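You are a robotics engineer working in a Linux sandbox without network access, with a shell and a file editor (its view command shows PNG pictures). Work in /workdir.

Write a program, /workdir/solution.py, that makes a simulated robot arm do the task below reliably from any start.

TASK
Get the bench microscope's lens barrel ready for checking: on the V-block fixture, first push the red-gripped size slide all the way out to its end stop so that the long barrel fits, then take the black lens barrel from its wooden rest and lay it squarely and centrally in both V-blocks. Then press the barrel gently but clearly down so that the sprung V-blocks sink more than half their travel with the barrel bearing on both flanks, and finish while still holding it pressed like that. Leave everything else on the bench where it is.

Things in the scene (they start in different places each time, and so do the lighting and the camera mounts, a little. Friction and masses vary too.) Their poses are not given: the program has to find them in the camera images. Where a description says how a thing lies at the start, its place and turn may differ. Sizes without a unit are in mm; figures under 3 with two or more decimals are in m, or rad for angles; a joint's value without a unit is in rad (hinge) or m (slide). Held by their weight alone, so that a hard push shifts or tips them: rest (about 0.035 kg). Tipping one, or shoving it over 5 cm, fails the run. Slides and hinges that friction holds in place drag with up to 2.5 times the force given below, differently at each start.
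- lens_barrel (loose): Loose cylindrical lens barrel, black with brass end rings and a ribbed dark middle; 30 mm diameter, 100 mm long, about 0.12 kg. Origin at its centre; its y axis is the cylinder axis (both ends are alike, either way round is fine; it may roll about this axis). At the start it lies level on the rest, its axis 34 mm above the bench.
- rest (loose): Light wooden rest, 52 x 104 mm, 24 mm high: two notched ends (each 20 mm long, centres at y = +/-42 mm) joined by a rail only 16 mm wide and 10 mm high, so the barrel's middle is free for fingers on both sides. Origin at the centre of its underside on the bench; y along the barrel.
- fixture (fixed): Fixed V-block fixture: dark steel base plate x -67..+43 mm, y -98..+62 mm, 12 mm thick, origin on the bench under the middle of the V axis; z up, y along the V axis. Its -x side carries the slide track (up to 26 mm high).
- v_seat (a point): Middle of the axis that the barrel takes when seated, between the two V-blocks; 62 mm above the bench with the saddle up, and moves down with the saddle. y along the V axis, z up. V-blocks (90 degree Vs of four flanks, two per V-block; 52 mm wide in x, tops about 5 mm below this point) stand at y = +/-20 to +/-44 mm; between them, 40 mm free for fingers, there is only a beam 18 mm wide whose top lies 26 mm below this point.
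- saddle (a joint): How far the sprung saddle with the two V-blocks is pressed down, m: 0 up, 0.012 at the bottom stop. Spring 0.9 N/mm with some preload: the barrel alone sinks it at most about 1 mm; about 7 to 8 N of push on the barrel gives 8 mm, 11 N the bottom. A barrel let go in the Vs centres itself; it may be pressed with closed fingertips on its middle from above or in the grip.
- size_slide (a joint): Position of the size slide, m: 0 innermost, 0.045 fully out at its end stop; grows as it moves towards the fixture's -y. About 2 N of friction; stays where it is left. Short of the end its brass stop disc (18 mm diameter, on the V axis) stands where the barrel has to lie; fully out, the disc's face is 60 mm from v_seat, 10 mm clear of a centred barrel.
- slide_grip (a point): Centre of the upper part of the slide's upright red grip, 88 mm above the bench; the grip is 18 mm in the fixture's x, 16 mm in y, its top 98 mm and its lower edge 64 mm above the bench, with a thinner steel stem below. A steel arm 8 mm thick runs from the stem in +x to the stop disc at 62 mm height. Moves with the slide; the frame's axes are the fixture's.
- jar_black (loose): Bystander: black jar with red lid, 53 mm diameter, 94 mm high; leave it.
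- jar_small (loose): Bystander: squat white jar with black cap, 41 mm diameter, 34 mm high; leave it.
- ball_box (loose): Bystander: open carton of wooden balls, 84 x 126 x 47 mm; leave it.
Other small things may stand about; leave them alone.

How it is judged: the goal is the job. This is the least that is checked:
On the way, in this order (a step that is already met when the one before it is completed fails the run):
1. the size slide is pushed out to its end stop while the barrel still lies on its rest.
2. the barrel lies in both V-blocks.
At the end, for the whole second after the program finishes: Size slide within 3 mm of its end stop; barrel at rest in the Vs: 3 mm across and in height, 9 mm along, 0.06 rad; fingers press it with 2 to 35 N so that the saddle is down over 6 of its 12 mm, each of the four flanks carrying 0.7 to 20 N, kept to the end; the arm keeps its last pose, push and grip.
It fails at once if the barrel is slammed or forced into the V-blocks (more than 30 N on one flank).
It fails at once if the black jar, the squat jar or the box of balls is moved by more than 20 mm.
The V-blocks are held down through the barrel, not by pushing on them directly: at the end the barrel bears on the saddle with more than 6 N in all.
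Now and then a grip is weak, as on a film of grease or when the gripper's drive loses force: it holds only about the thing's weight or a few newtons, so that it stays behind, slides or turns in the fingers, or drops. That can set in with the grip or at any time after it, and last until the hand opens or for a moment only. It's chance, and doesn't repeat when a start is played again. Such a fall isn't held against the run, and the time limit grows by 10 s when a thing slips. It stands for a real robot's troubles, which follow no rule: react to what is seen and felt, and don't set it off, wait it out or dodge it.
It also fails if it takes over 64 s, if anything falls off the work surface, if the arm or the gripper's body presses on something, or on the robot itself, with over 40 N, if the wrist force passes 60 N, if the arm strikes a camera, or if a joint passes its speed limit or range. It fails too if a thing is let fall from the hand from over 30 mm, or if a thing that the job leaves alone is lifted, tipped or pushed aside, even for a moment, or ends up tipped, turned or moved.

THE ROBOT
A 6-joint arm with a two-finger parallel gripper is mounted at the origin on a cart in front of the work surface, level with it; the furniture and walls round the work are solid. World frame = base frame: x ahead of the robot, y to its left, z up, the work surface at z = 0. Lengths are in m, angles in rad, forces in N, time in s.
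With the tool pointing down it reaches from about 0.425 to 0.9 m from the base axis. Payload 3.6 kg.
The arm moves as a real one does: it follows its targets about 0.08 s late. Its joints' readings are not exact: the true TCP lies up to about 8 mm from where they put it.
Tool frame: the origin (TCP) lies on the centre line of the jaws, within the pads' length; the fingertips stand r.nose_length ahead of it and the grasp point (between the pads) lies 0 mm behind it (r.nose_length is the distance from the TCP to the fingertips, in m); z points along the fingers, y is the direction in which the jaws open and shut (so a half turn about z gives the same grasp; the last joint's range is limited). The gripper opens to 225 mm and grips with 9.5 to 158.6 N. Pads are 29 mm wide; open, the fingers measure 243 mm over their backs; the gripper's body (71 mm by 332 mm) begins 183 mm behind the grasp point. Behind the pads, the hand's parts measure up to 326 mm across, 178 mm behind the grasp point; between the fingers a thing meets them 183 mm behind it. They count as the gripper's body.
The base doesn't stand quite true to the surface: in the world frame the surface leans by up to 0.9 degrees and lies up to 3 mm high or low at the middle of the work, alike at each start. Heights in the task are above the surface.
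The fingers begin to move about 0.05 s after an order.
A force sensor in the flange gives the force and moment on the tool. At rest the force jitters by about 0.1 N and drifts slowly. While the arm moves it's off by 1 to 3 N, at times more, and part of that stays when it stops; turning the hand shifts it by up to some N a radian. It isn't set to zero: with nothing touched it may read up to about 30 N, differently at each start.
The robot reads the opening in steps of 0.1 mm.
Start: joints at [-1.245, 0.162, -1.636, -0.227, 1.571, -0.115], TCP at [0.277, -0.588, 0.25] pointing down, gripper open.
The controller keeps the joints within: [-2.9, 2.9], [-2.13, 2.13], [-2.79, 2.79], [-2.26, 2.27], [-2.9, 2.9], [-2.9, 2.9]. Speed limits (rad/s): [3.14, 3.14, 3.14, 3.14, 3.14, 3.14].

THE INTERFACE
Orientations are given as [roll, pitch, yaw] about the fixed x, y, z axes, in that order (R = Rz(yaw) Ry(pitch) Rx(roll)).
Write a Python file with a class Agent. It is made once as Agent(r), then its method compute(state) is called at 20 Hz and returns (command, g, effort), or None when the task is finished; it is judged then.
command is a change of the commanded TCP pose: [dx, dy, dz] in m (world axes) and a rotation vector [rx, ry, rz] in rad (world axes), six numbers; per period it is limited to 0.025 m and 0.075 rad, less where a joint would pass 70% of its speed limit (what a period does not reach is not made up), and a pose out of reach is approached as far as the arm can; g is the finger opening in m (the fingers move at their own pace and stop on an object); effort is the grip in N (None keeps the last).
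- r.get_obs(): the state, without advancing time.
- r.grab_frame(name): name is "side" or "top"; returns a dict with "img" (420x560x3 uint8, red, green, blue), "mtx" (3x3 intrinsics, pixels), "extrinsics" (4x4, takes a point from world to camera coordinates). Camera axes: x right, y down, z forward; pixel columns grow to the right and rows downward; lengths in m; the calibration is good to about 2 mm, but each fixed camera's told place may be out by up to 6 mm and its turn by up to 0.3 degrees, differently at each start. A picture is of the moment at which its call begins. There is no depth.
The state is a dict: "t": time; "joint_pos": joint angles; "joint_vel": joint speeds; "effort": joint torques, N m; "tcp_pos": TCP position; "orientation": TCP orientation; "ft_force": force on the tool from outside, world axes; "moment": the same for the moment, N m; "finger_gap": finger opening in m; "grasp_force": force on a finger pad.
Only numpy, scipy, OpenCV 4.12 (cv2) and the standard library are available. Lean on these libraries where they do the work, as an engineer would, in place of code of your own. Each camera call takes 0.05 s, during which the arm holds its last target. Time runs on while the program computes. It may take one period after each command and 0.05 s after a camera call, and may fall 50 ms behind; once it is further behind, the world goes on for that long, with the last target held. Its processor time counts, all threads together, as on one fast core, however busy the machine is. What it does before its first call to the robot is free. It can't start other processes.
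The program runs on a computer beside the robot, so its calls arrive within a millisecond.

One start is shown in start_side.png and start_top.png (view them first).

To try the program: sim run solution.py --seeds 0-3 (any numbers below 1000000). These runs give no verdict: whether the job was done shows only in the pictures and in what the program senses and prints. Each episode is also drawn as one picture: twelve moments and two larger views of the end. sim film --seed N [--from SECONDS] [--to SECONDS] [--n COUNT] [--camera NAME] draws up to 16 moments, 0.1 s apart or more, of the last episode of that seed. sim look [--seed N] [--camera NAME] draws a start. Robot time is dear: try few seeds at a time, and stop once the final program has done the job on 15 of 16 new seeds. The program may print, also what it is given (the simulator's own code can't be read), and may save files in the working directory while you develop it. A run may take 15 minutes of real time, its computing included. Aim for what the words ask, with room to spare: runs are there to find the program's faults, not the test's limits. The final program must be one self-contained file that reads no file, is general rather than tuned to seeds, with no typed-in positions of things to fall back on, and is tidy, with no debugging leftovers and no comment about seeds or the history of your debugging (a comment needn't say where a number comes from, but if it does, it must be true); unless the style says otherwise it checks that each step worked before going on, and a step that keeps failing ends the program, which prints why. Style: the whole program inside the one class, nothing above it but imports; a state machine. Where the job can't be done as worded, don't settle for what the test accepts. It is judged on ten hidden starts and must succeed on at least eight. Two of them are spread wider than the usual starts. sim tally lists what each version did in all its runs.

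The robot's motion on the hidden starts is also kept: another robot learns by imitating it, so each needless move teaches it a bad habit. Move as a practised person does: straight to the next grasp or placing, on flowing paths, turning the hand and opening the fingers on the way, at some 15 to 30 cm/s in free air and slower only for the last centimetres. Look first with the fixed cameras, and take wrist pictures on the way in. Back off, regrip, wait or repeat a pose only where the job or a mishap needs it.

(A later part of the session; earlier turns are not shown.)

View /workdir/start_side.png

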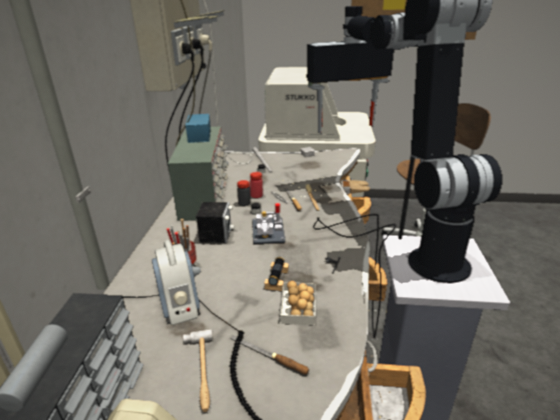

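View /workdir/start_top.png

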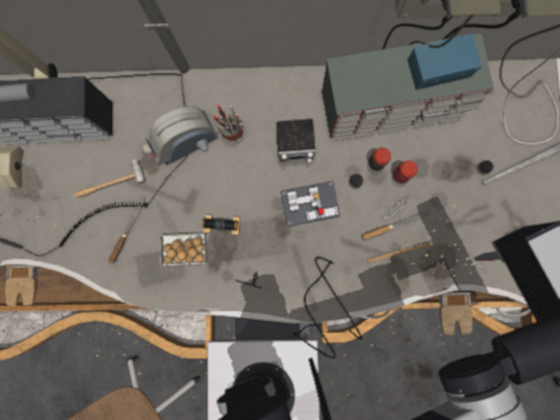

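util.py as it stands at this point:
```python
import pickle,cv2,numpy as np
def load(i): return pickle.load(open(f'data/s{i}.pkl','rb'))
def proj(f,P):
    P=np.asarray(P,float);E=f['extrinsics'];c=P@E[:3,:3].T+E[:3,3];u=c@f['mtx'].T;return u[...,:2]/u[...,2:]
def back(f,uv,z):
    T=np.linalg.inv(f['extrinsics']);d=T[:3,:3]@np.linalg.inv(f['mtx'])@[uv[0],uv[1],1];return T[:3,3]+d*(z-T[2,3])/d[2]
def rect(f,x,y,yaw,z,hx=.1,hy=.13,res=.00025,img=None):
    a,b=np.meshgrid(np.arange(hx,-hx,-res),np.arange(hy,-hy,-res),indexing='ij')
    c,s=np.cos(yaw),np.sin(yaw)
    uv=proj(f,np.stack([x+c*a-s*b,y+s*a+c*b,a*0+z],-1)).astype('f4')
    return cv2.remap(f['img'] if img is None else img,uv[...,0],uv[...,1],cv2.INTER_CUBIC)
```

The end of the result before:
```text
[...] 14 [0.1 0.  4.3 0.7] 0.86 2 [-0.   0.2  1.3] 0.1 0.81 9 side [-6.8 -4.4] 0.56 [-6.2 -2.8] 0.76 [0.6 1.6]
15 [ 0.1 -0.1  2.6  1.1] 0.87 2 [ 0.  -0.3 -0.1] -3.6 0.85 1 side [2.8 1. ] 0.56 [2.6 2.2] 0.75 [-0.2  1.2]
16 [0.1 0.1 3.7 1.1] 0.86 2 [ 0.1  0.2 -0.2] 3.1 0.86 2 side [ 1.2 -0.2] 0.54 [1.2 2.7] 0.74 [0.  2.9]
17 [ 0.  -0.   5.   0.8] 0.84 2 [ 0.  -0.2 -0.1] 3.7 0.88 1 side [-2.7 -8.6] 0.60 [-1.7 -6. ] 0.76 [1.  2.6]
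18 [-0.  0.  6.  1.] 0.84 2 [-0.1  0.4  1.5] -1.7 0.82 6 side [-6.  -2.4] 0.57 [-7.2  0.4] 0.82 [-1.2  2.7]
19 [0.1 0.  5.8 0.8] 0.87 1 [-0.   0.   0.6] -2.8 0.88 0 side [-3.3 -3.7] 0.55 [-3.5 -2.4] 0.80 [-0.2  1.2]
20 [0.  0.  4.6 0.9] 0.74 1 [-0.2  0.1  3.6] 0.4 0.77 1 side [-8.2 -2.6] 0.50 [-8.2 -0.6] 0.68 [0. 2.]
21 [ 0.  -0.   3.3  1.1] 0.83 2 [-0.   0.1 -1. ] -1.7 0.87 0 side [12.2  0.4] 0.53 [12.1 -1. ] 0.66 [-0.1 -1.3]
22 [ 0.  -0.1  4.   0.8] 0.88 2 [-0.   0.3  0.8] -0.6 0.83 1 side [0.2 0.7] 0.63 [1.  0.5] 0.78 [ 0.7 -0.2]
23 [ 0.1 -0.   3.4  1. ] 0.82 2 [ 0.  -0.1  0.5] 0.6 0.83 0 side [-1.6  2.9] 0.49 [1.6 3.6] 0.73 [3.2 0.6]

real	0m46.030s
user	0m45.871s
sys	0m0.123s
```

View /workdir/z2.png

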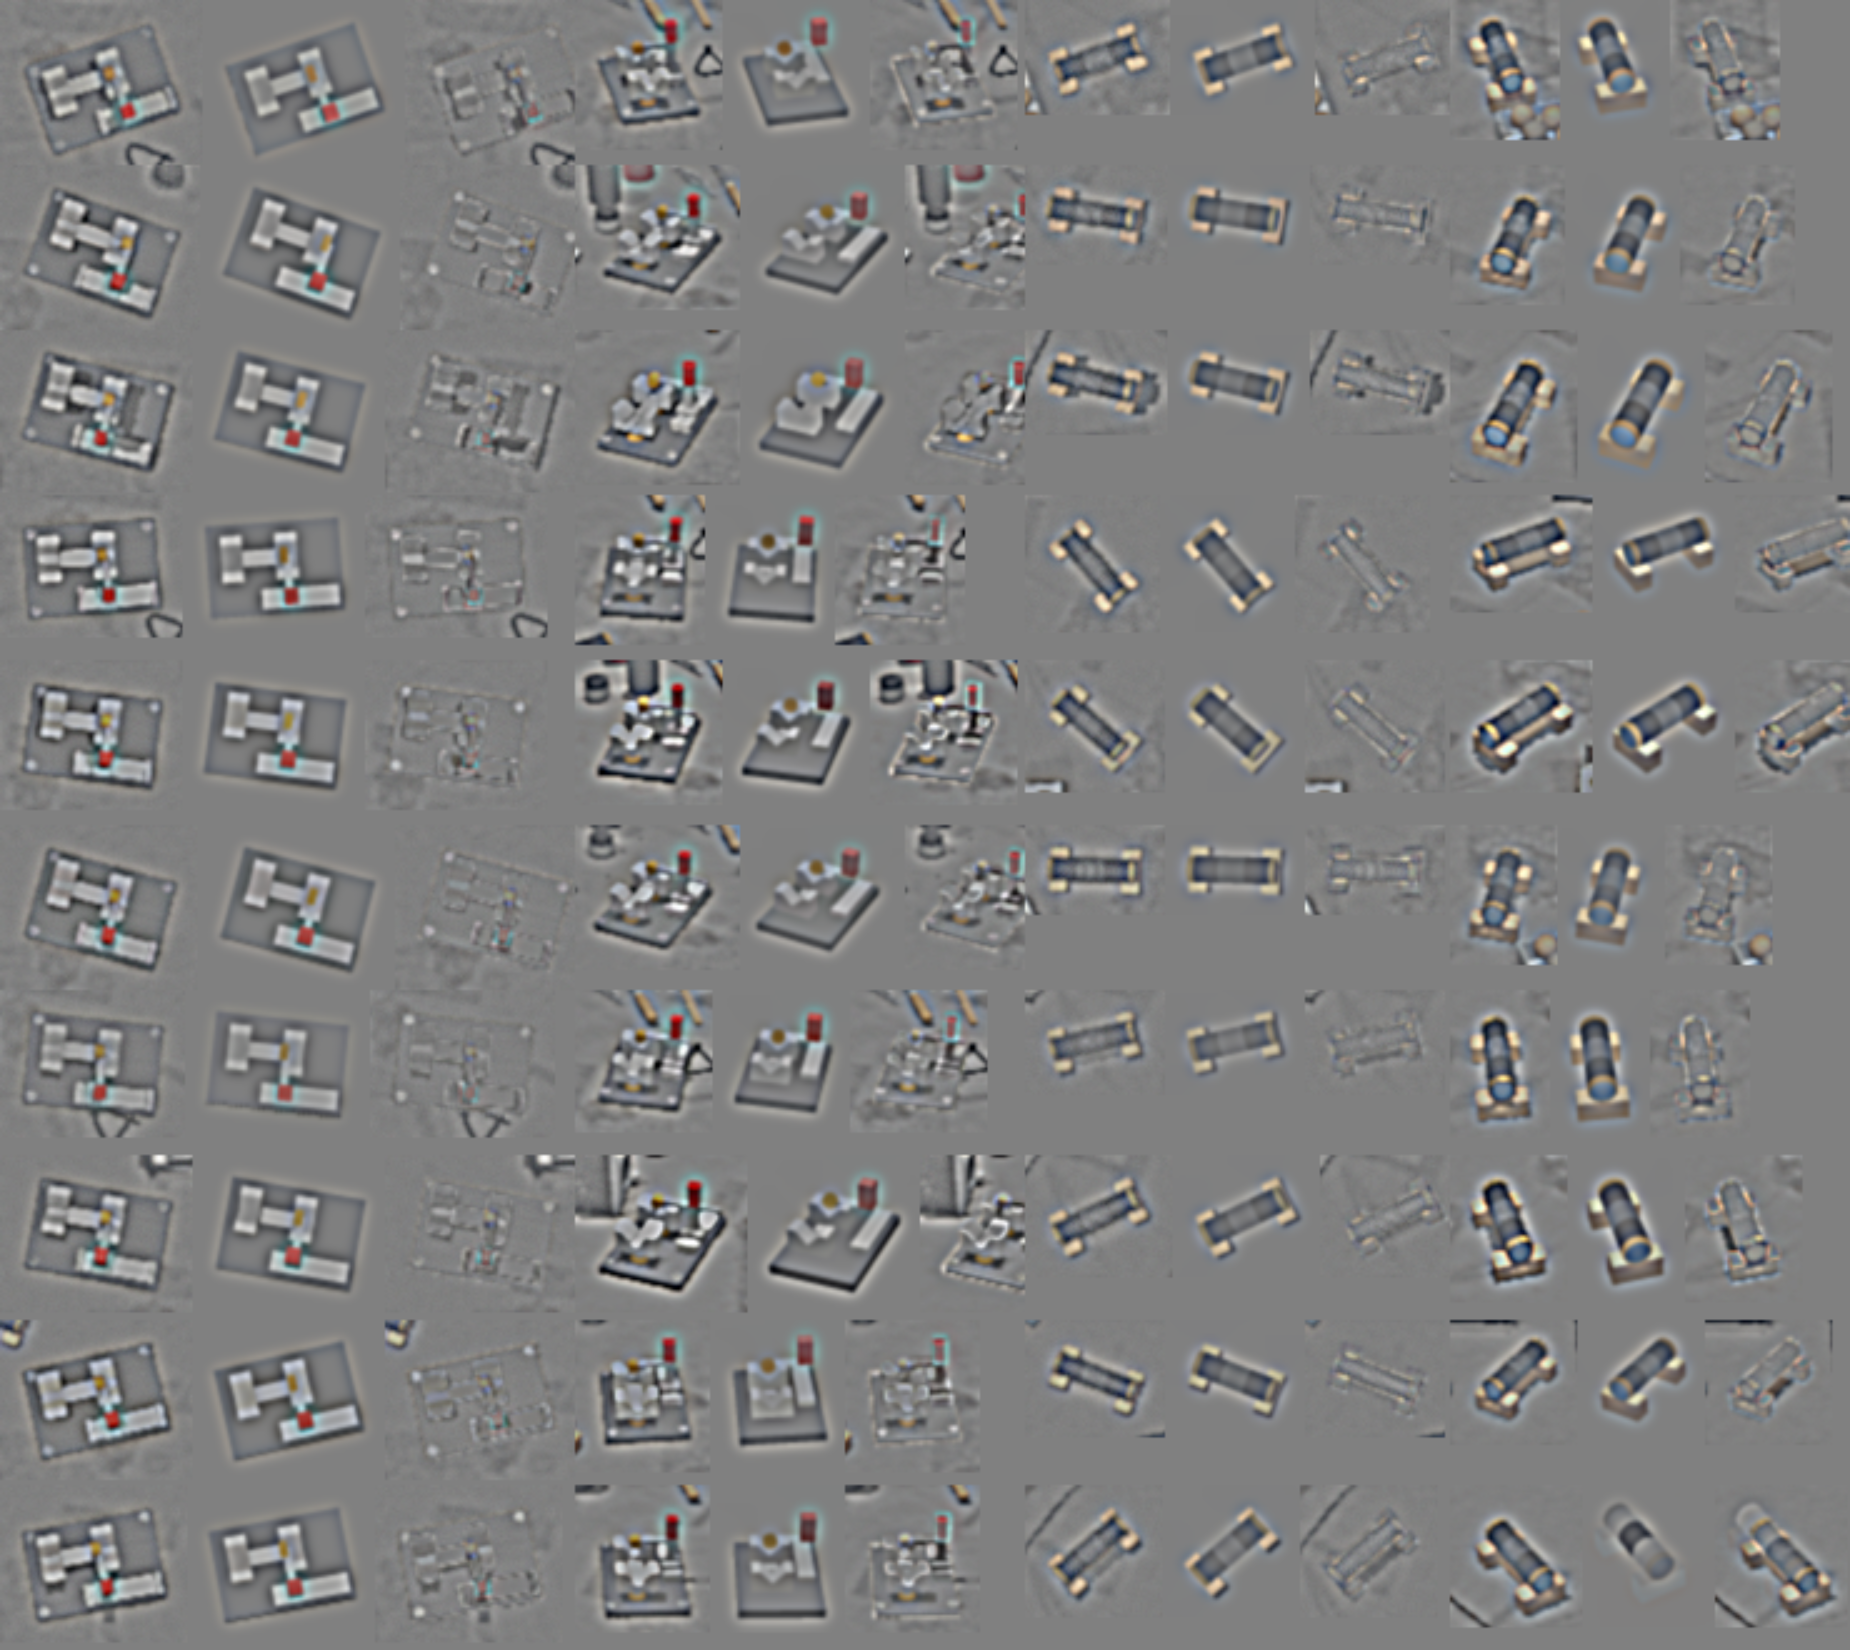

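```bash
cd /workdir; cat > solution.py <<'E'
import itertools
from collections import deque

import cv2
import numpy as np
from scipy.interpolate import BSpline
from scipy.spatial.transform import Rotation


class Agent:
    """Pushes the size slide out, lays the barrel in the V-blocks and presses it down.

    A state machine: each state is a generator that yields one command per period
    and returns the name of the next state.

    Motions are planned in the scene frame: x and y as the top camera sees them, z
    above the bench. The arm's readings differ from that frame by `offset`, which is
    estimated from side pictures of the fingers and from touching the slide's end stop.
    Solid models are in mm, everything else is in m, rad, N and s.
    """

    PERIOD = 0.05
    UP = np.array([0.0, 0.0, 1.0])

    # Sizes of the things and of the hand.
    BARREL_RADIUS = 0.015
    REST_HEIGHT = 0.034
    SEAT_HEIGHT = 0.062
    SLIDE_TRAVEL = 0.045
    GRIP_X, GRIP_Y = -0.049, -0.0225    # red grip in the fixture's frame, slide innermost
    GRIP_REACH = 0.008 + 0.0145         # half the grip plus half a finger
    SENSOR_LEVER = 0.33                 # from the force sensor to the fingertips
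    WRIST_RANGE = 2.78

    # Motion and forces.
    FAST, CAREFUL, CREEP = 0.28, 0.06, 0.016
    ACCELERATION = 0.6
    TURN_RADIUS = 0.22                  # a radian of turn is paced like this much travel
    PUSH_HEIGHT = 0.079                 # of the fingertips
    CARRY_HEIGHT = 0.115
    OPENING = 0.052
    GRIP_FORCE, LIGHT_GRIP = 35.0, 10.0
    STOP_FORCE = 8.0
    PRESS_FORCE = 9.0
    SPRING = 900.0
    MAX_TRIES = 4

    # Vision.
    CELL = 0.003
    CHANNELS = np.float32([[0.2, 0.8, 0.7], [0.2, 0.0, -0.7], [0.2, -0.8, 0.0]])
    BENCH_COLOUR = (150, 143, 133)
    COLOURS = dict(edge=(70, 70, 75), plate=(92, 94, 98), wall=(150, 150, 150),
                   flank=(185, 185, 185), steel=(228, 228, 228), brass=(190, 145, 60),
                   red=(150, 25, 25), red_top=(220, 40, 40), black=(36, 36, 38),
                   ribs=(60, 62, 66), lens=(70, 85, 90), wood=(225, 175, 115),
                   wood_side=(160, 120, 75))

    def __init__(self, r):
        cv2.setNumThreads(1)
        self.fixture_views = self.templates(self.fixture_model(0.01), 2 * np.pi, 40)
        self.rest_views = self.templates(self.barrel_model(rest_shift=0.0), np.pi, 26)
        self.barrel_views = self.templates(self.barrel_model(), np.pi, 24)
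        self.robot = r
        self.nose = r.nose_length
        self.states = {
            "look": self.look, "reach_slide": self.reach_slide, "push_slide": self.push_slide,
            "reach_barrel": self.reach_barrel, "grasp": self.grasp, "carry": self.carry,
            "seat": self.seat, "let_go": self.let_go, "press": self.press,
            "recover": self.recover}
        self.state = "look"
        self.running = self.look()
        self.tries = dict.fromkeys(self.states, 0)
        self.history = deque(maxlen=8)
        self.offset = np.zeros(3)
        self.offset_cov = np.diag([0.008, 0.007, 0.004]) ** 2
        self.applied_offset = np.zeros(3)
        self.speed = 0.0
        self.gap, self.effort = 0.0, self.LIGHT_GRIP

    def compute(self, state):
        self.obs = state
        self.history.append(np.r_[state["ft_force"], state["moment"]])
        while self.state in self.states:
            try:
                return next(self.running)
            except StopIteration as finished:
                self.enter(finished.value)
        return None

    def enter(self, name):
        if name in self.states:
            self.tries[name] += 1
            if self.tries[name] > self.MAX_TRIES:
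                name = self.give_up(f"step '{name}' keeps failing")
            else:
                self.running = self.states[name]()
        self.state = name

    def give_up(self, reason):
        print(f"{self.obs['t']:.1f} s: giving up: {reason}")
        return "failed"

    def retry(self, name, reason):
        print(f"{self.obs['t']:.1f} s: {reason}")
        return name

    # ------------------------------------------------------------------ states

    def look(self):
        """Find the fixture, its slide and the barrel with the fixed cameras."""
        self.goal = np.r_[self.obs["tcp_pos"], self.obs["orientation"][2] + np.pi / 2]
        self.sent = self.goal.copy()
        top, side = self.robot.grab_frame("top"), self.robot.grab_frame("side")
        self.backdrop = side["img"]
        if not self.find_fixture(top):
            return self.give_up("the fixture is not to be seen")
        if not self.find_barrel_on_rest(top, side):
            return self.give_up("the barrel is not to be seen on its rest")
        self.fixture_shift, quality = self.side_shift(
            side, self.place(self.fixture_model(self.slide), self.fixture), self.barrel_shift)
        if quality < 0.3:
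            self.fixture_shift = self.barrel_shift
        yield self.command()
        return "reach_slide"

    def reach_slide(self):
        """Swing over the red grip and come down behind it with the fingers shut."""
        behind = self.GRIP_Y - self.slide + self.GRIP_REACH + 0.02
        low = self.PUSH_HEIGHT + self.nose
        over = self.at_fixture(self.GRIP_X, behind + 0.012, low + 0.085)
        path = [over, self.at_fixture(self.GRIP_X, behind + 0.012, low),
                self.at_fixture(self.GRIP_X, behind - 0.004, low)]
        if self.goal[2] < over[2]:
            path.insert(0, np.r_[self.goal[:2], over[2]])
        self.gap = 0.0
        for left in self.follow(path, self.fixture[3], end_speed=0.04):
            if left < 0.13 and not self.sighted:
                self.sight_hand(self.fixture_shift)
            yield self.command()
        if not self.hand_seen:
            return self.retry("reach_slide", "the fingers were not seen by the side camera")
        return "push_slide"

    def push_slide(self):
        """Push the grip with the edges of the fingers until the end stop is felt."""
        outward = self.at_fixture(0, -1, 0) - self.at_fixture(0, 0, 0)
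        stop = self.at_fixture(self.GRIP_X, self.GRIP_Y - self.SLIDE_TRAVEL + self.GRIP_REACH, 0)
        zero = self.wrench(6)
        touched = None
        while True:
            beyond = (self.hand() - stop) @ outward
            resistance = -self.tip_force(self.wrench() - zero) @ outward
            if touched is None and resistance > 1.0:
                touched = beyond
            if touched is not None and resistance > self.STOP_FORCE and abs(beyond - touched) > 0.004:
                break
            if beyond > 0.025 or resistance > 3 * self.STOP_FORCE:
                return self.retry("reach_slide", "the slide's end stop was not felt")
            moved = 0.0 if touched is None else beyond - touched
            left = self.SLIDE_TRAVEL - self.slide - moved
            self.advance(outward, np.clip(4 * (left - 0.007), self.CREEP, self.CAREFUL))
            yield self.command()
        if abs(left) > 0.008:
            self.slide += moved
            return self.retry("reach_slide", "the slide stopped short of its end")
        self.slide, self.speed = self.SLIDE_TRAVEL, 0.0
        self.update_offset(outward[None], [outward @ self.offset + beyond], [0.0007])
        self.goal[:3] += self.applied_offset - self.offset
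        self.applied_offset = self.offset.copy()
        self.fixture_offset = self.offset.copy(), self.offset_cov.copy()
        self.departure = [self.goal[:3] - 0.03 * outward,
                          self.goal[:3] - 0.045 * outward + 0.04 * self.UP]
        return "reach_barrel"

    def reach_barrel(self):
        """Bring the open fingers down on both sides of the barrel's middle."""
        self.offset = self.fixture_offset[0].copy()
        self.offset_cov = self.fixture_offset[1] + np.diag([0.003, 0.001, 0.003]) ** 2
        self.grasp_rise = max(0.0, self.nose + 0.006 - self.barrel[2])
        target = self.barrel[:3] + self.grasp_rise * self.UP
        over = np.r_[target[:2], max(target[2] + 0.1, 0.14)]
        path = self.departure + [over, target + 0.05 * self.UP, target]
        zero = None
        for left in self.follow(path, self.barrel[3], slow_for=0.025):
            if self.goal[2] > 0.115 or left < 0.16:
                self.gap = self.OPENING
            if left < 0.11 and not self.sighted:
                self.sight_hand(self.barrel_shift)
            if left < 0.04:
                zero = self.wrench(8) if zero is None else zero
                if (self.wrench() - zero)[2] > 7.0:
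                    return self.retry("recover", "the fingers met something beside the barrel")
            yield self.command()
        return "grasp"

    def grasp(self):
        """Close on the barrel."""
        self.gap, self.effort = 0.0, self.GRIP_FORCE
        for _ in range(20):
            yield self.command()
            if self.holding() and self.obs["grasp_force"] > 0.6 * self.GRIP_FORCE:
                break
        return "carry" if self.holding() else self.retry("recover", "the grasp missed")

    def carry(self):
        """Lift the barrel and take it to just above the V-blocks."""
        height = self.CARRY_HEIGHT + self.grasp_rise
        path = [self.goal[:3] + 0.03 * self.UP, np.r_[self.goal[:2], height],
                self.at_fixture(0, 0, height), self.at_fixture(0, 0, height - 0.02),
                self.at_fixture(0, 0, self.SEAT_HEIGHT + self.grasp_rise + 0.008)]
        zero = None
        for left in self.follow(path, self.fixture[3], end_speed=0.025, slow_for=0.015):
            if not self.holding():
                return self.retry("recover", "the barrel slipped from the fingers")
            if self.goal[2] > self.barrel[2] + 0.025:
                self.offset, self.offset_cov = (a.copy() for a in self.fixture_offset)
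            if left < 0.03:
                zero = self.wrench(8) if zero is None else zero
                if (self.wrench(2) - zero)[2] > 5.0:
                    break
            yield self.command()
        self.free_wrench = zero
        return "seat"

    def seat(self):
        """Lower the barrel until the V-blocks carry it."""
        while True:
            load = (self.wrench(3) - self.free_wrench)[2]
            above = self.hand()[2] - self.SEAT_HEIGHT - self.grasp_rise
            if load > (2.0 if above < 0.002 else 6.0) or above < -0.004 or not self.holding():
                break
            self.advance(-self.UP, 0.02)
            yield self.command()
        self.speed = 0.0
        return "let_go"

    def let_go(self):
        """Let the barrel centre itself in the Vs, and shut the fingers above it."""
        self.gap, self.effort = 2 * self.BARREL_RADIUS + 0.012, self.LIGHT_GRIP
        for _ in range(12):
            yield self.command()
            if self.obs["finger_gap"] > 2 * self.BARREL_RADIUS + 0.004:
                break
        clear = self.at_fixture(0, 0, self.SEAT_HEIGHT + self.BARREL_RADIUS + self.nose + 0.007)
        for _ in self.follow([clear], self.fixture[3]):
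            yield self.command()
        if not self.barrel_seated():
            return self.retry("recover", "the barrel does not lie centrally in the V-blocks")
        self.gap = 0.0
        for _ in range(20):
            yield self.command()
            if self.obs["finger_gap"] < 0.008:
                return "press"
        return self.retry("recover", "the fingers did not shut above the barrel")

    def press(self):
        """Press on the barrel's middle with the fingertips, and keep it pressed."""
        zero = self.wrench(5)
        touch_height = self.SEAT_HEIGHT + self.BARREL_RADIUS + self.nose
        steady = 0
        for _ in range(100):
            push = (self.wrench(3) - zero)[2]
            depth = touch_height - self.hand()[2]
            if depth > 0.016 or push > 2.5 * self.PRESS_FORCE:
                break
            missing = self.PRESS_FORCE - push
            if abs(missing) < (1.2 if steady else 0.7):
                steady += 1
                self.speed = 0.0
            else:
                steady = 0
                self.advance(-self.UP, np.clip(3.0 * missing / self.SPRING, -0.01, 0.025))
            if steady >= 6:
                if depth < 0.005:
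                    break
                return "done"
            yield self.command()
        return self.retry("recover", "the saddle did not sink as it should")

    def recover(self):
        """Open the hand, clear the top camera's view and find the barrel again."""
        yield from self.brake()
        self.gap, self.effort = self.OPENING, self.LIGHT_GRIP
        raised = np.r_[self.goal[:2], 0.16]
        aside = Rotation.from_euler("z", -0.45).apply(raised)
        for _ in self.follow([raised, aside], self.goal[3]):
            yield self.command()
        for _ in range(8):
            if self.find_loose_barrel(self.robot.grab_frame("top"), self.robot.grab_frame("side")):
                self.departure = []
                return "reach_barrel"
            yield self.command()
        return self.give_up("the barrel is not to be found")

    # ------------------------------------------------------------------ motion and touch

    def command(self):
        """The order that takes the arm to `goal`; a change of the offset is blended in."""
        self.applied_offset += np.clip(self.offset - self.applied_offset, -0.0015, 0.0015)
        step = self.goal + np.r_[self.applied_offset, 0.0] - self.sent
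        self.sent += step
        return [*step[:3], 0.0, 0.0, step[3]], self.gap, self.effort

    def follow(self, points, yaw, end_speed=0.0, slow_for=0.0):
        """Move `goal` along a spline guided by the points; yields the distance left."""
        guide = np.array([self.goal[:3], *points])
        degree = min(2, len(points))
        knots = np.r_[[0] * degree, np.linspace(0, 1, len(guide) - degree + 1), [1] * degree]
        curve = BSpline(knots, guide, degree)(np.linspace(0, 1, 400))
        travel = np.r_[0, np.cumsum(np.linalg.norm(np.diff(curve, axis=0), axis=1))]
        share = np.interp(travel / max(travel[-1], 1e-6), [0.1, 0.85], [0, 1])
        turn = self.turn_towards(yaw, guide[-1]) * share ** 2 * (3 - 2 * share)
        poses = np.c_[curve, self.goal[3] + turn]
        steps = np.diff(poses, axis=0) * [1, 1, 1, self.TURN_RADIUS]
        lengths = np.linalg.norm(steps, axis=1) + 1e-9
        arc = np.r_[0, np.cumsum(lengths)]
        bend = np.linalg.norm(np.gradient(steps / lengths[:, None], arc[1:], axis=0), axis=1)
        limit = np.minimum(self.FAST, np.sqrt(1.5 * self.ACCELERATION / (bend + 1e-6)))
        limit[arc[1:] > arc[-1] - slow_for] = self.CAREFUL
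        limit[-1] = end_speed
        reserve = limit ** 2 + 2 * self.ACCELERATION * arc[1:]
        limit = np.sqrt(np.minimum.accumulate(reserve[::-1])[::-1] - 2 * self.ACCELERATION * arc[1:] + 1e-9)
        self.sighted = False
        done = 0.0
        while done < arc[-1]:
            allowed = np.interp(done + 0.5 * self.speed * self.PERIOD, arc[1:], limit)
            self.speed = min(self.speed + self.ACCELERATION * self.PERIOD, max(allowed, self.CREEP))
            done += self.speed * self.PERIOD
            previous = self.goal
            self.goal = np.array([np.interp(done, arc, column) for column in poses.T])
            self.heading = (self.goal - previous)[:3] / (self.speed * self.PERIOD)
            yield travel[-1] - np.interp(done, arc, travel)
        self.speed = end_speed

    def turn_towards(self, yaw, position):
        """The least turn that lines the hand up with `yaw` and that the wrist can make."""
        swing = np.arctan2(position[1], position[0]) - np.arctan2(self.goal[1], self.goal[0])
        wrist = self.obs["joint_pos"][5] + swing
        turns = (yaw - self.goal[3]) % np.pi + np.pi * np.arange(-2, 2)
        return min(turns[abs(wrist - turns) < self.WRIST_RANGE], key=abs)

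    def advance(self, direction, speed):
        self.speed = min(speed, self.speed + self.ACCELERATION * self.PERIOD)
        self.heading = direction
        self.goal[:3] += direction * self.speed * self.PERIOD

    def brake(self):
        while self.speed > self.CAREFUL:
            self.advance(self.heading, self.speed - self.CAREFUL)
            yield self.command()
        self.speed = 0.0

    def hand(self):
        return self.obs["tcp_pos"] - self.offset

    def at_fixture(self, x, y, z):
        return self.fixture[:3] + Rotation.from_euler("z", self.fixture[3]).apply([x, y, z])

    def holding(self):
        return abs(self.obs["finger_gap"] - 2 * self.BARREL_RADIUS) < 0.006

    def wrench(self, samples=1):
        return np.mean(list(self.history)[-samples:], axis=0)

    def tip_force(self, wrench):
        """Sideways force at the fingertips, from the moment: it is less noisy than the force."""
        return np.cross(self.UP, wrench[3:]) / self.SENSOR_LEVER

    def update_offset(self, directions, values, sigmas):
        """Kalman update of the offset with measurements of it along some directions."""
        cov = self.offset_cov
        gain = cov @ directions.T @ np.linalg.inv(directions @ cov @ directions.T + np.diag(sigmas) ** 2)
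        self.offset = self.offset + gain @ (values - directions @ self.offset)
        self.offset_cov = cov - gain @ directions @ cov

    # ------------------------------------------------------------------ finding things

    def find_fixture(self, top):
        def model(p):
            return self.place(self.fixture_model(p[3]), [p[0], p[1], 0.0, p[2]])

        for guess in self.search(top, self.fixture_views, 0.03, 3):
            p, quality = self.fit(top, model, [*guess, 0.01], [0.0015, 0.0015, 0.02, 0.0015])
            if quality > 0.5:
                self.fixture, self.slide = np.array([p[0], p[1], 0.0, p[2]]), p[3]
                return True
        return False

    def find_barrel_on_rest(self, top, side):
        def model(p):
            return self.place(self.barrel_model(rest_shift=p[3]), [p[0], p[1], self.REST_HEIGHT, p[2]])

        for guess in self.search(top, self.rest_views, self.REST_HEIGHT, 4):
            p, quality = self.fit(top, model, [*guess, 0.0], [0.0015, 0.0015, 0.03, 0.0015])
            if quality > 0.55:
                self.barrel = np.array([p[0], p[1], self.REST_HEIGHT, p[2]])
                self.barrel_shift, quality = self.side_shift(side, model(p), [0, 0], sweep=self.grid(0.024, 0.004))
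                if quality > 0.4:
                    return True
        return False

    def find_loose_barrel(self, top, side):
        return False

    def sight_hand(self, shift_of_target):
        """Compare the fingers with the target in the side camera, and correct the offset."""
        obs = self.robot.get_obs()
        side = self.robot.grab_frame("side")
        pose = np.r_[obs["tcp_pos"], obs["orientation"][2] + np.pi / 2]
        half = 500 * obs["finger_gap"] + 12
        region = self.place([(0, "", self.box(-half, half, -15, 15, -11, 130))], pose)
        axes = side["extrinsics"][:2, :3]
        lines = [np.outer(np.arange(-0.021, 0.022, 0.003), axis) for axis in np.eye(2)]
        shift, quality = self.side_shift(
            side, self.place(self.hand_model(obs["finger_gap"]), pose),
            shift_of_target - axes @ self.offset, sweep=lines, backdrop=self.backdrop, region=region)
        self.sighted, self.hand_seen = True, quality > 0.55
        if self.hand_seen:
            self.update_offset(axes, shift_of_target - shift, [0.0008, 0.0015])

    def barrel_seated(self):
        side = self.robot.grab_frame("side")
        seen_off = self.fixture_shift @ side["extrinsics"][:2, :3]
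        hand = self.place(self.hand_model(self.obs["finger_gap"]), np.r_[self.hand() + seen_off, self.goal[3]])
        hand = [(layer + 3, *rest) for layer, *rest in hand]

        def barrel(p):
            centre = self.at_fixture(p[0], p[1], self.SEAT_HEIGHT - 0.0005) + seen_off
            return self.place(self.barrel_model(), np.r_[centre, self.fixture[3]])

        p, quality = self.fit(side, lambda p: barrel(p) + hand, [0, 0], [0.0015, 0.003],
                              sweep=[np.outer(np.arange(-0.024, 0.025, 0.006), [0, 1])],
                              backdrop=self.backdrop, region=barrel([0, 0]))
        self.seated = p, quality
        return True

    # ------------------------------------------------------------------ solid models
    # A model is a list of convex parts (layer, material, vertices); higher layers hide lower ones.

    @staticmethod
    def box(x0, x1, y0, y1, z0, z1):
        return np.array(list(itertools.product((x0, x1), (y0, y1), (z0, z1)))) / 1000

    @staticmethod
    def prism(outline, y0, y1):
        return np.array([(x, y, z) for x, z in outline for y in (y0, y1)]) / 1000

    def rod(self, radius, y0, y1, z=0):
        angles = np.linspace(0, 2 * np.pi, 16, endpoint=False)
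        return self.prism(zip(radius * np.cos(angles), z + radius * np.sin(angles)), y0, y1)

    @staticmethod
    def place(parts, pose, pitch=0.0):
        turn = Rotation.from_euler("xz", [pitch, pose[3]]).as_matrix()
        return [(layer, material, points @ turn.T + pose[:3]) for layer, material, points in parts]

    def fixture_model(self, slide):
        x, y, disc = 1000 * self.GRIP_X, 1000 * (self.GRIP_Y - slide), -15 - 1000 * slide
        parts = [(0, "edge", self.box(-67, 43, -98, 62, 0, 12)),
                 (1, "plate", self.box(-67, 43, -98, 62, 12, 12)),
                 (2, "wall", self.box(-60, -37, -92, -1, 12, 20)),
                 (3, "steel", self.box(-60, -37, -92, -1, 20, 20)),
                 (3, "steel", self.box(-9, 9, -20, 20, 36, 36)),
                 (7, "steel", self.box(x, 0, y - 4, y + 4, 62, 66)),
                 (8, "brass", self.rod(9, disc - 8, disc, 62)),
                 (8, "red", self.box(x - 9, x + 9, y - 8, y + 8, 64, 98)),
                 (9, "red_top", self.box(x - 9, x + 9, y - 8, y + 8, 98, 98))]
        for ends in ((-44, -20), (20, 44)):
            parts.append((4, "wall", self.box(-26, 26, *ends, 28, 45)))
            for s in (-1, 1):
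                parts += [(4, "wall", self.prism([(4 * s, 45), (26 * s, 45), (26 * s, 57), (16 * s, 57)], *ends)),
                          (5, "flank", self.prism([(0, 41), (16 * s, 57)], *ends)),
                          (6, "steel", self.box(16 * s, 26 * s, *ends, 57, 57))]
        return parts

    def barrel_model(self, rest_shift=None):
        """The barrel about its centre; with `rest_shift`, on a rest that far along its axis."""
        cuts = (-50, -43, -15, 15, 43, 50)
        bands = zip(("brass", "black", "ribs", "black", "brass"), cuts, cuts[1:])
        parts = [(2, material, self.rod(15, y0, y1)) for material, y0, y1 in bands]
        parts += [(2, "lens", self.rod(13, y, y)) for y in (-50, 50)]
        if rest_shift is not None:
            for y in 1000 * rest_shift + np.array([-42, 42]):
                parts += [(0, "wood_side", self.box(-26, 26, y - 10, y + 10, -34, -10)),
                          (1, "wood", self.box(-26, 26, y - 10, y + 10, -10, -10))]
        return parts

    def hand_model(self, gap):
        """The hand about the TCP, z up and the jaws along x."""
        parts = [(2, "body", self.box(-166, 166, -35.5, 35.5, 183, 300))]
        for s in (-1, 1):
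            face, inner, tip, middle, root = s * (500 * gap + np.array([0, 2.2, 9, 11.5, 14]))
            parts += [(0, "pad", self.box(face, inner, -14.5, 14.5, -11, 88)),
                      (0, "finger", self.prism([(inner, -11), (tip, -11), (inner, 88), (middle, 88)], -14.5, 14.5)),
                      (1, "finger", self.prism([(inner, 88), (middle, 88), (inner, 183), (root, 183)], -14.5, 14.5))]
        return parts

    # ------------------------------------------------------------------ matching models to pictures

    @staticmethod
    def project(frame, points):
        pixels = (points @ frame["extrinsics"][:3, :3].T + frame["extrinsics"][:3, 3]) @ frame["mtx"].T
        return pixels[..., :2] / pixels[..., 2:]

    def render(self, frame, parts, corner, size):
        """The model's materials, and the share of each pixel of a window that each one covers."""
        fine = 4
        materials = sorted({material for _, material, _ in parts})
        eye = np.linalg.inv(frame["extrinsics"])[:3, 3]
        labels = np.zeros((size[1] * fine, size[0] * fine), np.uint8)
        for _, material, points in sorted(parts, key=lambda p: (p[0], -np.linalg.norm(p[2].mean(0) - eye))):
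            outline = np.rint(((self.project(frame, points) - corner + 0.5) * fine - 0.5) * 16)
            cv2.fillConvexPoly(labels, cv2.convexHull(outline.astype(np.int32)),
                               materials.index(material) + 1, cv2.LINE_8, 4)
        cover = np.dstack([cv2.resize(cv2.compare(labels, i + 1, cv2.CMP_EQ), tuple(size), interpolation=cv2.INTER_AREA)
                           for i in range(len(materials))])
        return materials, cv2.GaussianBlur(np.float32(cover) / 255, (0, 0), 0.8)

    def contrast(self, image):
        """Local contrast of brightness and hue, which shadows change little."""
        features = np.log(np.float32(image) + 10) @ self.CHANNELS
        return features - cv2.GaussianBlur(features, (0, 0), 5)

    def templates(self, parts, span, half):
        """Plan views of a model at turns of 10 degrees."""
        far = 10.0
        plan = dict(mtx=np.diag([far / self.CELL, far / self.CELL, 1]),
                    extrinsics=np.array([[0, 1, 0, 0], [1, 0, 0, 0], [0, 0, -1, far], [0, 0, 0, 1]]))
        views = []
        for yaw in np.arange(-span / 2, span / 2 - 0.01, np.radians(10)):
            materials, cover = self.render(plan, self.place(parts, [0, 0, 0, yaw]), -half, [2 * half + 1] * 2)
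            colours = np.array([self.COLOURS[m] for m in materials]) - self.BENCH_COLOUR
            views.append((yaw, self.contrast(self.BENCH_COLOUR + cover @ colours)))
        return views

    def search(self, top, views, height, count):
        """The likeliest (x, y, yaw) of a thing within the arm's reach, best first."""
        x, y = np.meshgrid(np.arange(0.2, 0.95, self.CELL), np.arange(-0.55, 0.6, self.CELL), indexing="ij")
        pixels = np.float32(self.project(top, np.dstack([x, y, np.full_like(x, height)])))
        plan = self.contrast(cv2.remap(top["img"], pixels, None, cv2.INTER_LINEAR, borderMode=cv2.BORDER_REPLICATE))
        scores = np.array([cv2.matchTemplate(plan, view, cv2.TM_CCOEFF_NORMED) for _, view in views])
        best, half = scores.max(0), len(views[0][1]) // 2
        for _ in range(count):
            column, row = cv2.minMaxLoc(best)[3]
            yield x[row + half, 0], y[0, column + half], views[scores[:, row, column].argmax()][0]
            cv2.circle(best, (column, row), 15, -1.0, cv2.FILLED)

    def fit(self, frame, model, start, steps, sweep=(), backdrop=None, region=None):
        """Adjust the parameters of `model` until its drawing matches the picture.

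        The materials' colours are solved for and only fine detail is compared, so the
        lighting does not matter. `sweep` holds sets of moves to try first, `backdrop` is
        a picture without the thing. Returns the parameters and the share of detail explained.
        """
        p, moves = np.array(start, float), np.diag(steps)
        pixels = self.project(frame, np.vstack([points for *_, points in region or model(p)])).astype(int)
        corner = np.maximum(pixels.min(0) - 9, 0)
        end = np.minimum(pixels.max(0) + 10, frame["img"].shape[1::-1])
        if min(end - corner) < 10:
            return p, 0.0

        def window(image):
            return np.float32(image[corner[1]:end[1], corner[0]:end[0]]) ** 0.75 / 3 @ self.CHANNELS

        def detail(layers):
            return (layers - cv2.GaussianBlur(layers, (0, 0), 2.5)).reshape(-1, layers.shape[2])

        picture = window(frame["img"])
        behind = 0.0 if backdrop is None else window(backdrop)

        def compare(q, weight=1.0):
            cover = self.render(frame, model(q), corner, end - corner)[1]
            drawn, seen = detail(cover), detail(picture - behind * (1 - cover.sum(2, keepdims=True)))
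            weighted = (drawn * weight).T
            colours = np.linalg.solve(weighted @ drawn + 0.01 * np.eye(len(weighted)), weighted @ seen)
            return seen - drawn @ colours, seen, abs(drawn).max(1) > 0.05

        for trials in sweep:
            p = min(p + trials, key=lambda q: np.log1p((compare(q)[0] ** 2).sum(1)).sum())
        weight = 1.0
        for _ in range(8):
            misfit, seen, near = compare(p, weight)
            weight = 1 / (1 + (misfit ** 2).sum(1, keepdims=True))
            slopes = np.array([(compare(p - m, weight)[0] - compare(p + m, weight)[0]).ravel() / 2 for m in moves])
            weighted = slopes * np.repeat(weight, 3)
            change = np.linalg.solve(weighted @ slopes.T + 0.001 * np.eye(len(p)), weighted @ misfit.ravel())
            p = p + np.clip(1.3 * change, -2, 2) @ moves
            if abs(change).max() < 0.1:
                break
        return p, 1 - (misfit[near] ** 2).sum() / ((seen[near] ** 2).sum() + 1e-6)

    def side_shift(self, side, parts, start, **options):
        """How far to the right and down of its place the side camera sees a model, in m."""
        axes = side["extrinsics"][:2, :3]
        return self.fit(side, lambda p: [(layer, material, points + p @ axes) for layer, material, points in parts],
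                        start, [0.0015, 0.0015], **options)

    @staticmethod
    def grid(reach, step):
        ticks = np.arange(-reach, reach + step / 2, step)
        return [np.array(list(itertools.product(ticks, ticks)))]
E
cat > devtail.py <<'E'

import pickle, time
Base = Agent
class Spy:
    def __init__(s, r, a): s.r, s.a, s.nose_length = r, a, r.nose_length
    def get_obs(s): return s.r.get_obs()
    def grab_frame(s, n):
        o = s.r.get_obs(); f = s.r.grab_frame(n); s.a.pics.append((s.a.state, n, o, f)); return f
class Agent(Base):
    AFTER = True
    def __init__(s, r):
        s.pics, s.log, s.marks, s.extra = [], [], {}, None
        super().__init__(Spy(r, s))
    def enter(s, name):
        print('  %.2f %s -> %s hand %s off %s' % (s.obs['t'], s.state, name, (s.hand()*1000).round(1), (s.offset*1000).round(1)))
        super().enter(name)
    def fit(s, *a, **k):
        t = time.process_time(); p, q = super().fit(*a, **k)
        print('     fit', s.state, (p*1000).round(1), '%.2f' % q, '%.3fs' % (time.process_time()-t)); return p, q
    def after(s):
        for k in range(20): yield s.command()
        if s.AFTER:
            for _ in s.follow([s.goal[:3]+[0,0,.08], s.goal[:3]+[0,.25,.1]], s.goal[3]): yield s.command()
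            top = s.robot.grab_frame('top'); s.robot.grab_frame('side')
            fx = lambda p: [(l-10,m,v) for l,m,v in s.place(s.fixture_model(p[3]), s.fixture)]
            p, q = Base.fit(s, top, lambda p: fx(p)+s.place(s.barrel_model(), np.r_[s.at_fixture(p[0], p[1], .0615), s.fixture[3]+p[2]]), [0,0,0,.045], [.0015,.0015,.03,.0015])
            print('  TRUTH across, along, yaw, slide', (p*1000).round(1), '%.2f' % q)
    def compute(s, st):
        if s.extra is None:
            c = super().compute(st)
            if c is None: s.extra = s.after()
        if s.extra is not None:
            s.obs = st; c = next(s.extra, None)
        s.log.append(dict(st, state=s.state, goal=s.goal.copy(), sent=s.sent.copy(), offset=s.offset.copy(), gap=s.gap))
        if c is None:
            keep = {k: v for k, v in vars(s).items() if k in ('pics','log','fixture','barrel','fixture_shift','barrel_shift','fixture_offset')}
            pickle.dump(keep, open('runs/r%d.pkl' % time.time_ns(), 'wb'))
        return c
E
mkdir -p runs; cat > t4.py <<'E'
from util import *;import time,solution
class R: nose_length=.011
class A(solution.Agent):
    def fit(s,*a,**k):
        p,q=super().fit(*a,**k);s.qs.append(round(float(q),2));return p,q
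a=A(R())
for i in range(24):
    d=load(i);R.grab_frame=lambda s,n:d[n][0];a.obs=d['st'];a.qs=[];t=time.process_time()
    next(a.look());print(i,a.fixture.round(3),round(a.slide,4),a.barrel.round(3),(a.fixture_shift*1000).round(1),(a.barrel_shift*1000).round(1),a.qs,'%.2f'%(time.process_time()-t))
E
OMP_NUM_THREADS=1 python3 t4.py
```

```text
0 [ 0.459 -0.105  0.     0.312] 0.0084 [0.432 0.173 0.034 0.323] [-2.6 -6.7] [-3.  -6.2] [0.79, 0.81, 0.69, 0.54] 1.03
1 [ 0.573 -0.158  0.    -0.341] 0.0195 [ 0.498  0.202  0.034 -0.151] [4.3 7. ] [6.2 7.9] [0.87, 0.83, 0.8, 0.59] 0.96
2 [ 0.525 -0.032  0.    -0.285] 0.0109 [ 0.481  0.306  0.034 -0.267] [-3.8  5.9] [-1.2  6.5] [0.76, 0.77, 0.76, 0.52] 0.95
3 [ 0.458 -0.081  0.     0.058] 0.0098 [ 0.51   0.117  0.034 -0.862] [ 0.6 -2.7] [-1.1 -0.6] [0.83, 0.82, 0.72, 0.62] 0.91
4 [ 0.565 -0.126  0.    -0.151] 0.0105 [ 0.462  0.214  0.034 -0.732] [-2.5 -0.7] [-0.   0.5] [0.86, 0.82, 0.66, 0.48] 1.02
5 [ 0.555 -0.103  0.    -0.292] 0.0106 [ 0.437  0.196  0.034 -0.061] [-7.6  0.9] [-5.3  1. ] [0.88, 0.83, 0.78, 0.56] 0.94
6 [ 0.456 -0.144  0.    -0.086] 0.0019 [0.501 0.256 0.034 0.252] [1.5 1.3] [-1.7  3.8] [0.83, 0.86, 0.79, 0.61] 0.96
7 [ 0.621  0.012  0.    -0.186] 0.0076 [0.506 0.246 0.034 0.449] [-0.4  0.1] [-1.2  2.2] [0.88, 0.86, 0.68, 0.52] 0.99
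8 [ 0.543 -0.028  0.     0.202] 0.0065 [ 0.644  0.084  0.034 -0.4  ] [ 2.2 -8.2] [ 1.8 -5.4] [0.89, 0.86, 0.73, 0.63] 0.92
9 [ 0.512 -0.058  0.     0.196] 0.0025 [0.588 0.231 0.034 0.739] [2.5 8.2] [ 4.7 10.6] [0.84, 0.84, 0.71, 0.56] 0.97
10 [ 0.476 -0.037  0.    -0.245] 0.0136 [0.592 0.106 0.034 0.602] [-1.2  3.8] [-1.2  5.7] [0.86, 0.87, 0.78, 0.63] 0.98
11 [ 0.523 -0.169  0.    -0.322] 0.0151 [ 0.476  0.214  0.034 -0.51 ] [-19.   -4.4] [-16.8  -3. ] [0.82, 0.84, 0.73, 0.48] 1.02
12 [ 0.559  0.055  0.    -0.226] 0.0047 [ 0.53   0.252  0.034 -0.334] [-1.2 -2.7] [ 0.2 -0.7] [0.87, 0.84, 0.68, 0.53] 1.00
13 [ 0.5   -0.121  0.    -0.168] 0.003 [ 0.466  0.143  0.034 -0.7  ] [ 7.3 -3.2] [ 7.8 -2.7] [0.84, 0.88, 0.75, 0.59] 1.03
14 [ 0.491 -0.023  0.     0.259] 0.0149 [0.596 0.232 0.034 0.486] [-6.8 -4.4] [-6.1 -2.8] [0.87, 0.81, 0.76, 0.56] 1.06
15 [ 0.608  0.001  0.    -0.314] 0.0135 [ 0.522  0.262  0.034 -0.117] [2.9 1.1] [2.6 2.2] [0.88, 0.85, 0.76, 0.56] 1.02
16 [ 0.558 -0.006  0.    -0.289] 0.0212 [ 0.588  0.22   0.034 -0.187] [ 1.2 -0. ] [1.2 2.7] [0.86, 0.86, 0.74, 0.54] 1.01
17 [ 0.541 -0.123  0.    -0.089] 0.0038 [0.573 0.244 0.034 0.092] [-2.7 -8.5] [-1.6 -6. ] [0.84, 0.87, 0.75, 0.59] 1.00
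18 [ 0.454 -0.142  0.    -0.106] 0.0045 [0.625 0.085 0.034 0.285] [-6.  -2.3] [-7.2  0.4] [0.84, 0.82, 0.82, 0.57] 0.94
19 [ 0.517 -0.016  0.    -0.301] 0.0106 [0.48  0.276 0.034 0.192] [-3.3 -3.7] [-3.5 -2.4] [0.87, 0.88, 0.8, 0.55] 0.95
20 [ 0.51  -0.165  0.     0.019] 0.0069 [0.489 0.163 0.034 0.586] [-8.1 -2.6] [-8.1 -0.6] [0.74, 0.78, 0.68, 0.5] 0.90
21 [ 0.594 -0.102  0.    -0.286] 0.0224 [ 0.469  0.225  0.034 -0.146] [12.2  0.3] [12.2 -1. ] [0.83, 0.87, 0.66, 0.53] 1.06
22 [ 0.563 -0.161  0.     0.106] 0.0118 [0.428 0.119 0.034 0.197] [0.3 0.7] [1.1 0.5] [0.88, 0.83, 0.77, 0.63] 0.92
23 [ 0.61  -0.01   0.    -0.273] 0.0033 [ 0.57   0.238  0.034 -0.077] [-1.5  3. ] [1.5 3.5] [0.82, 0.83, 0.73, 0.5] 0.96
```

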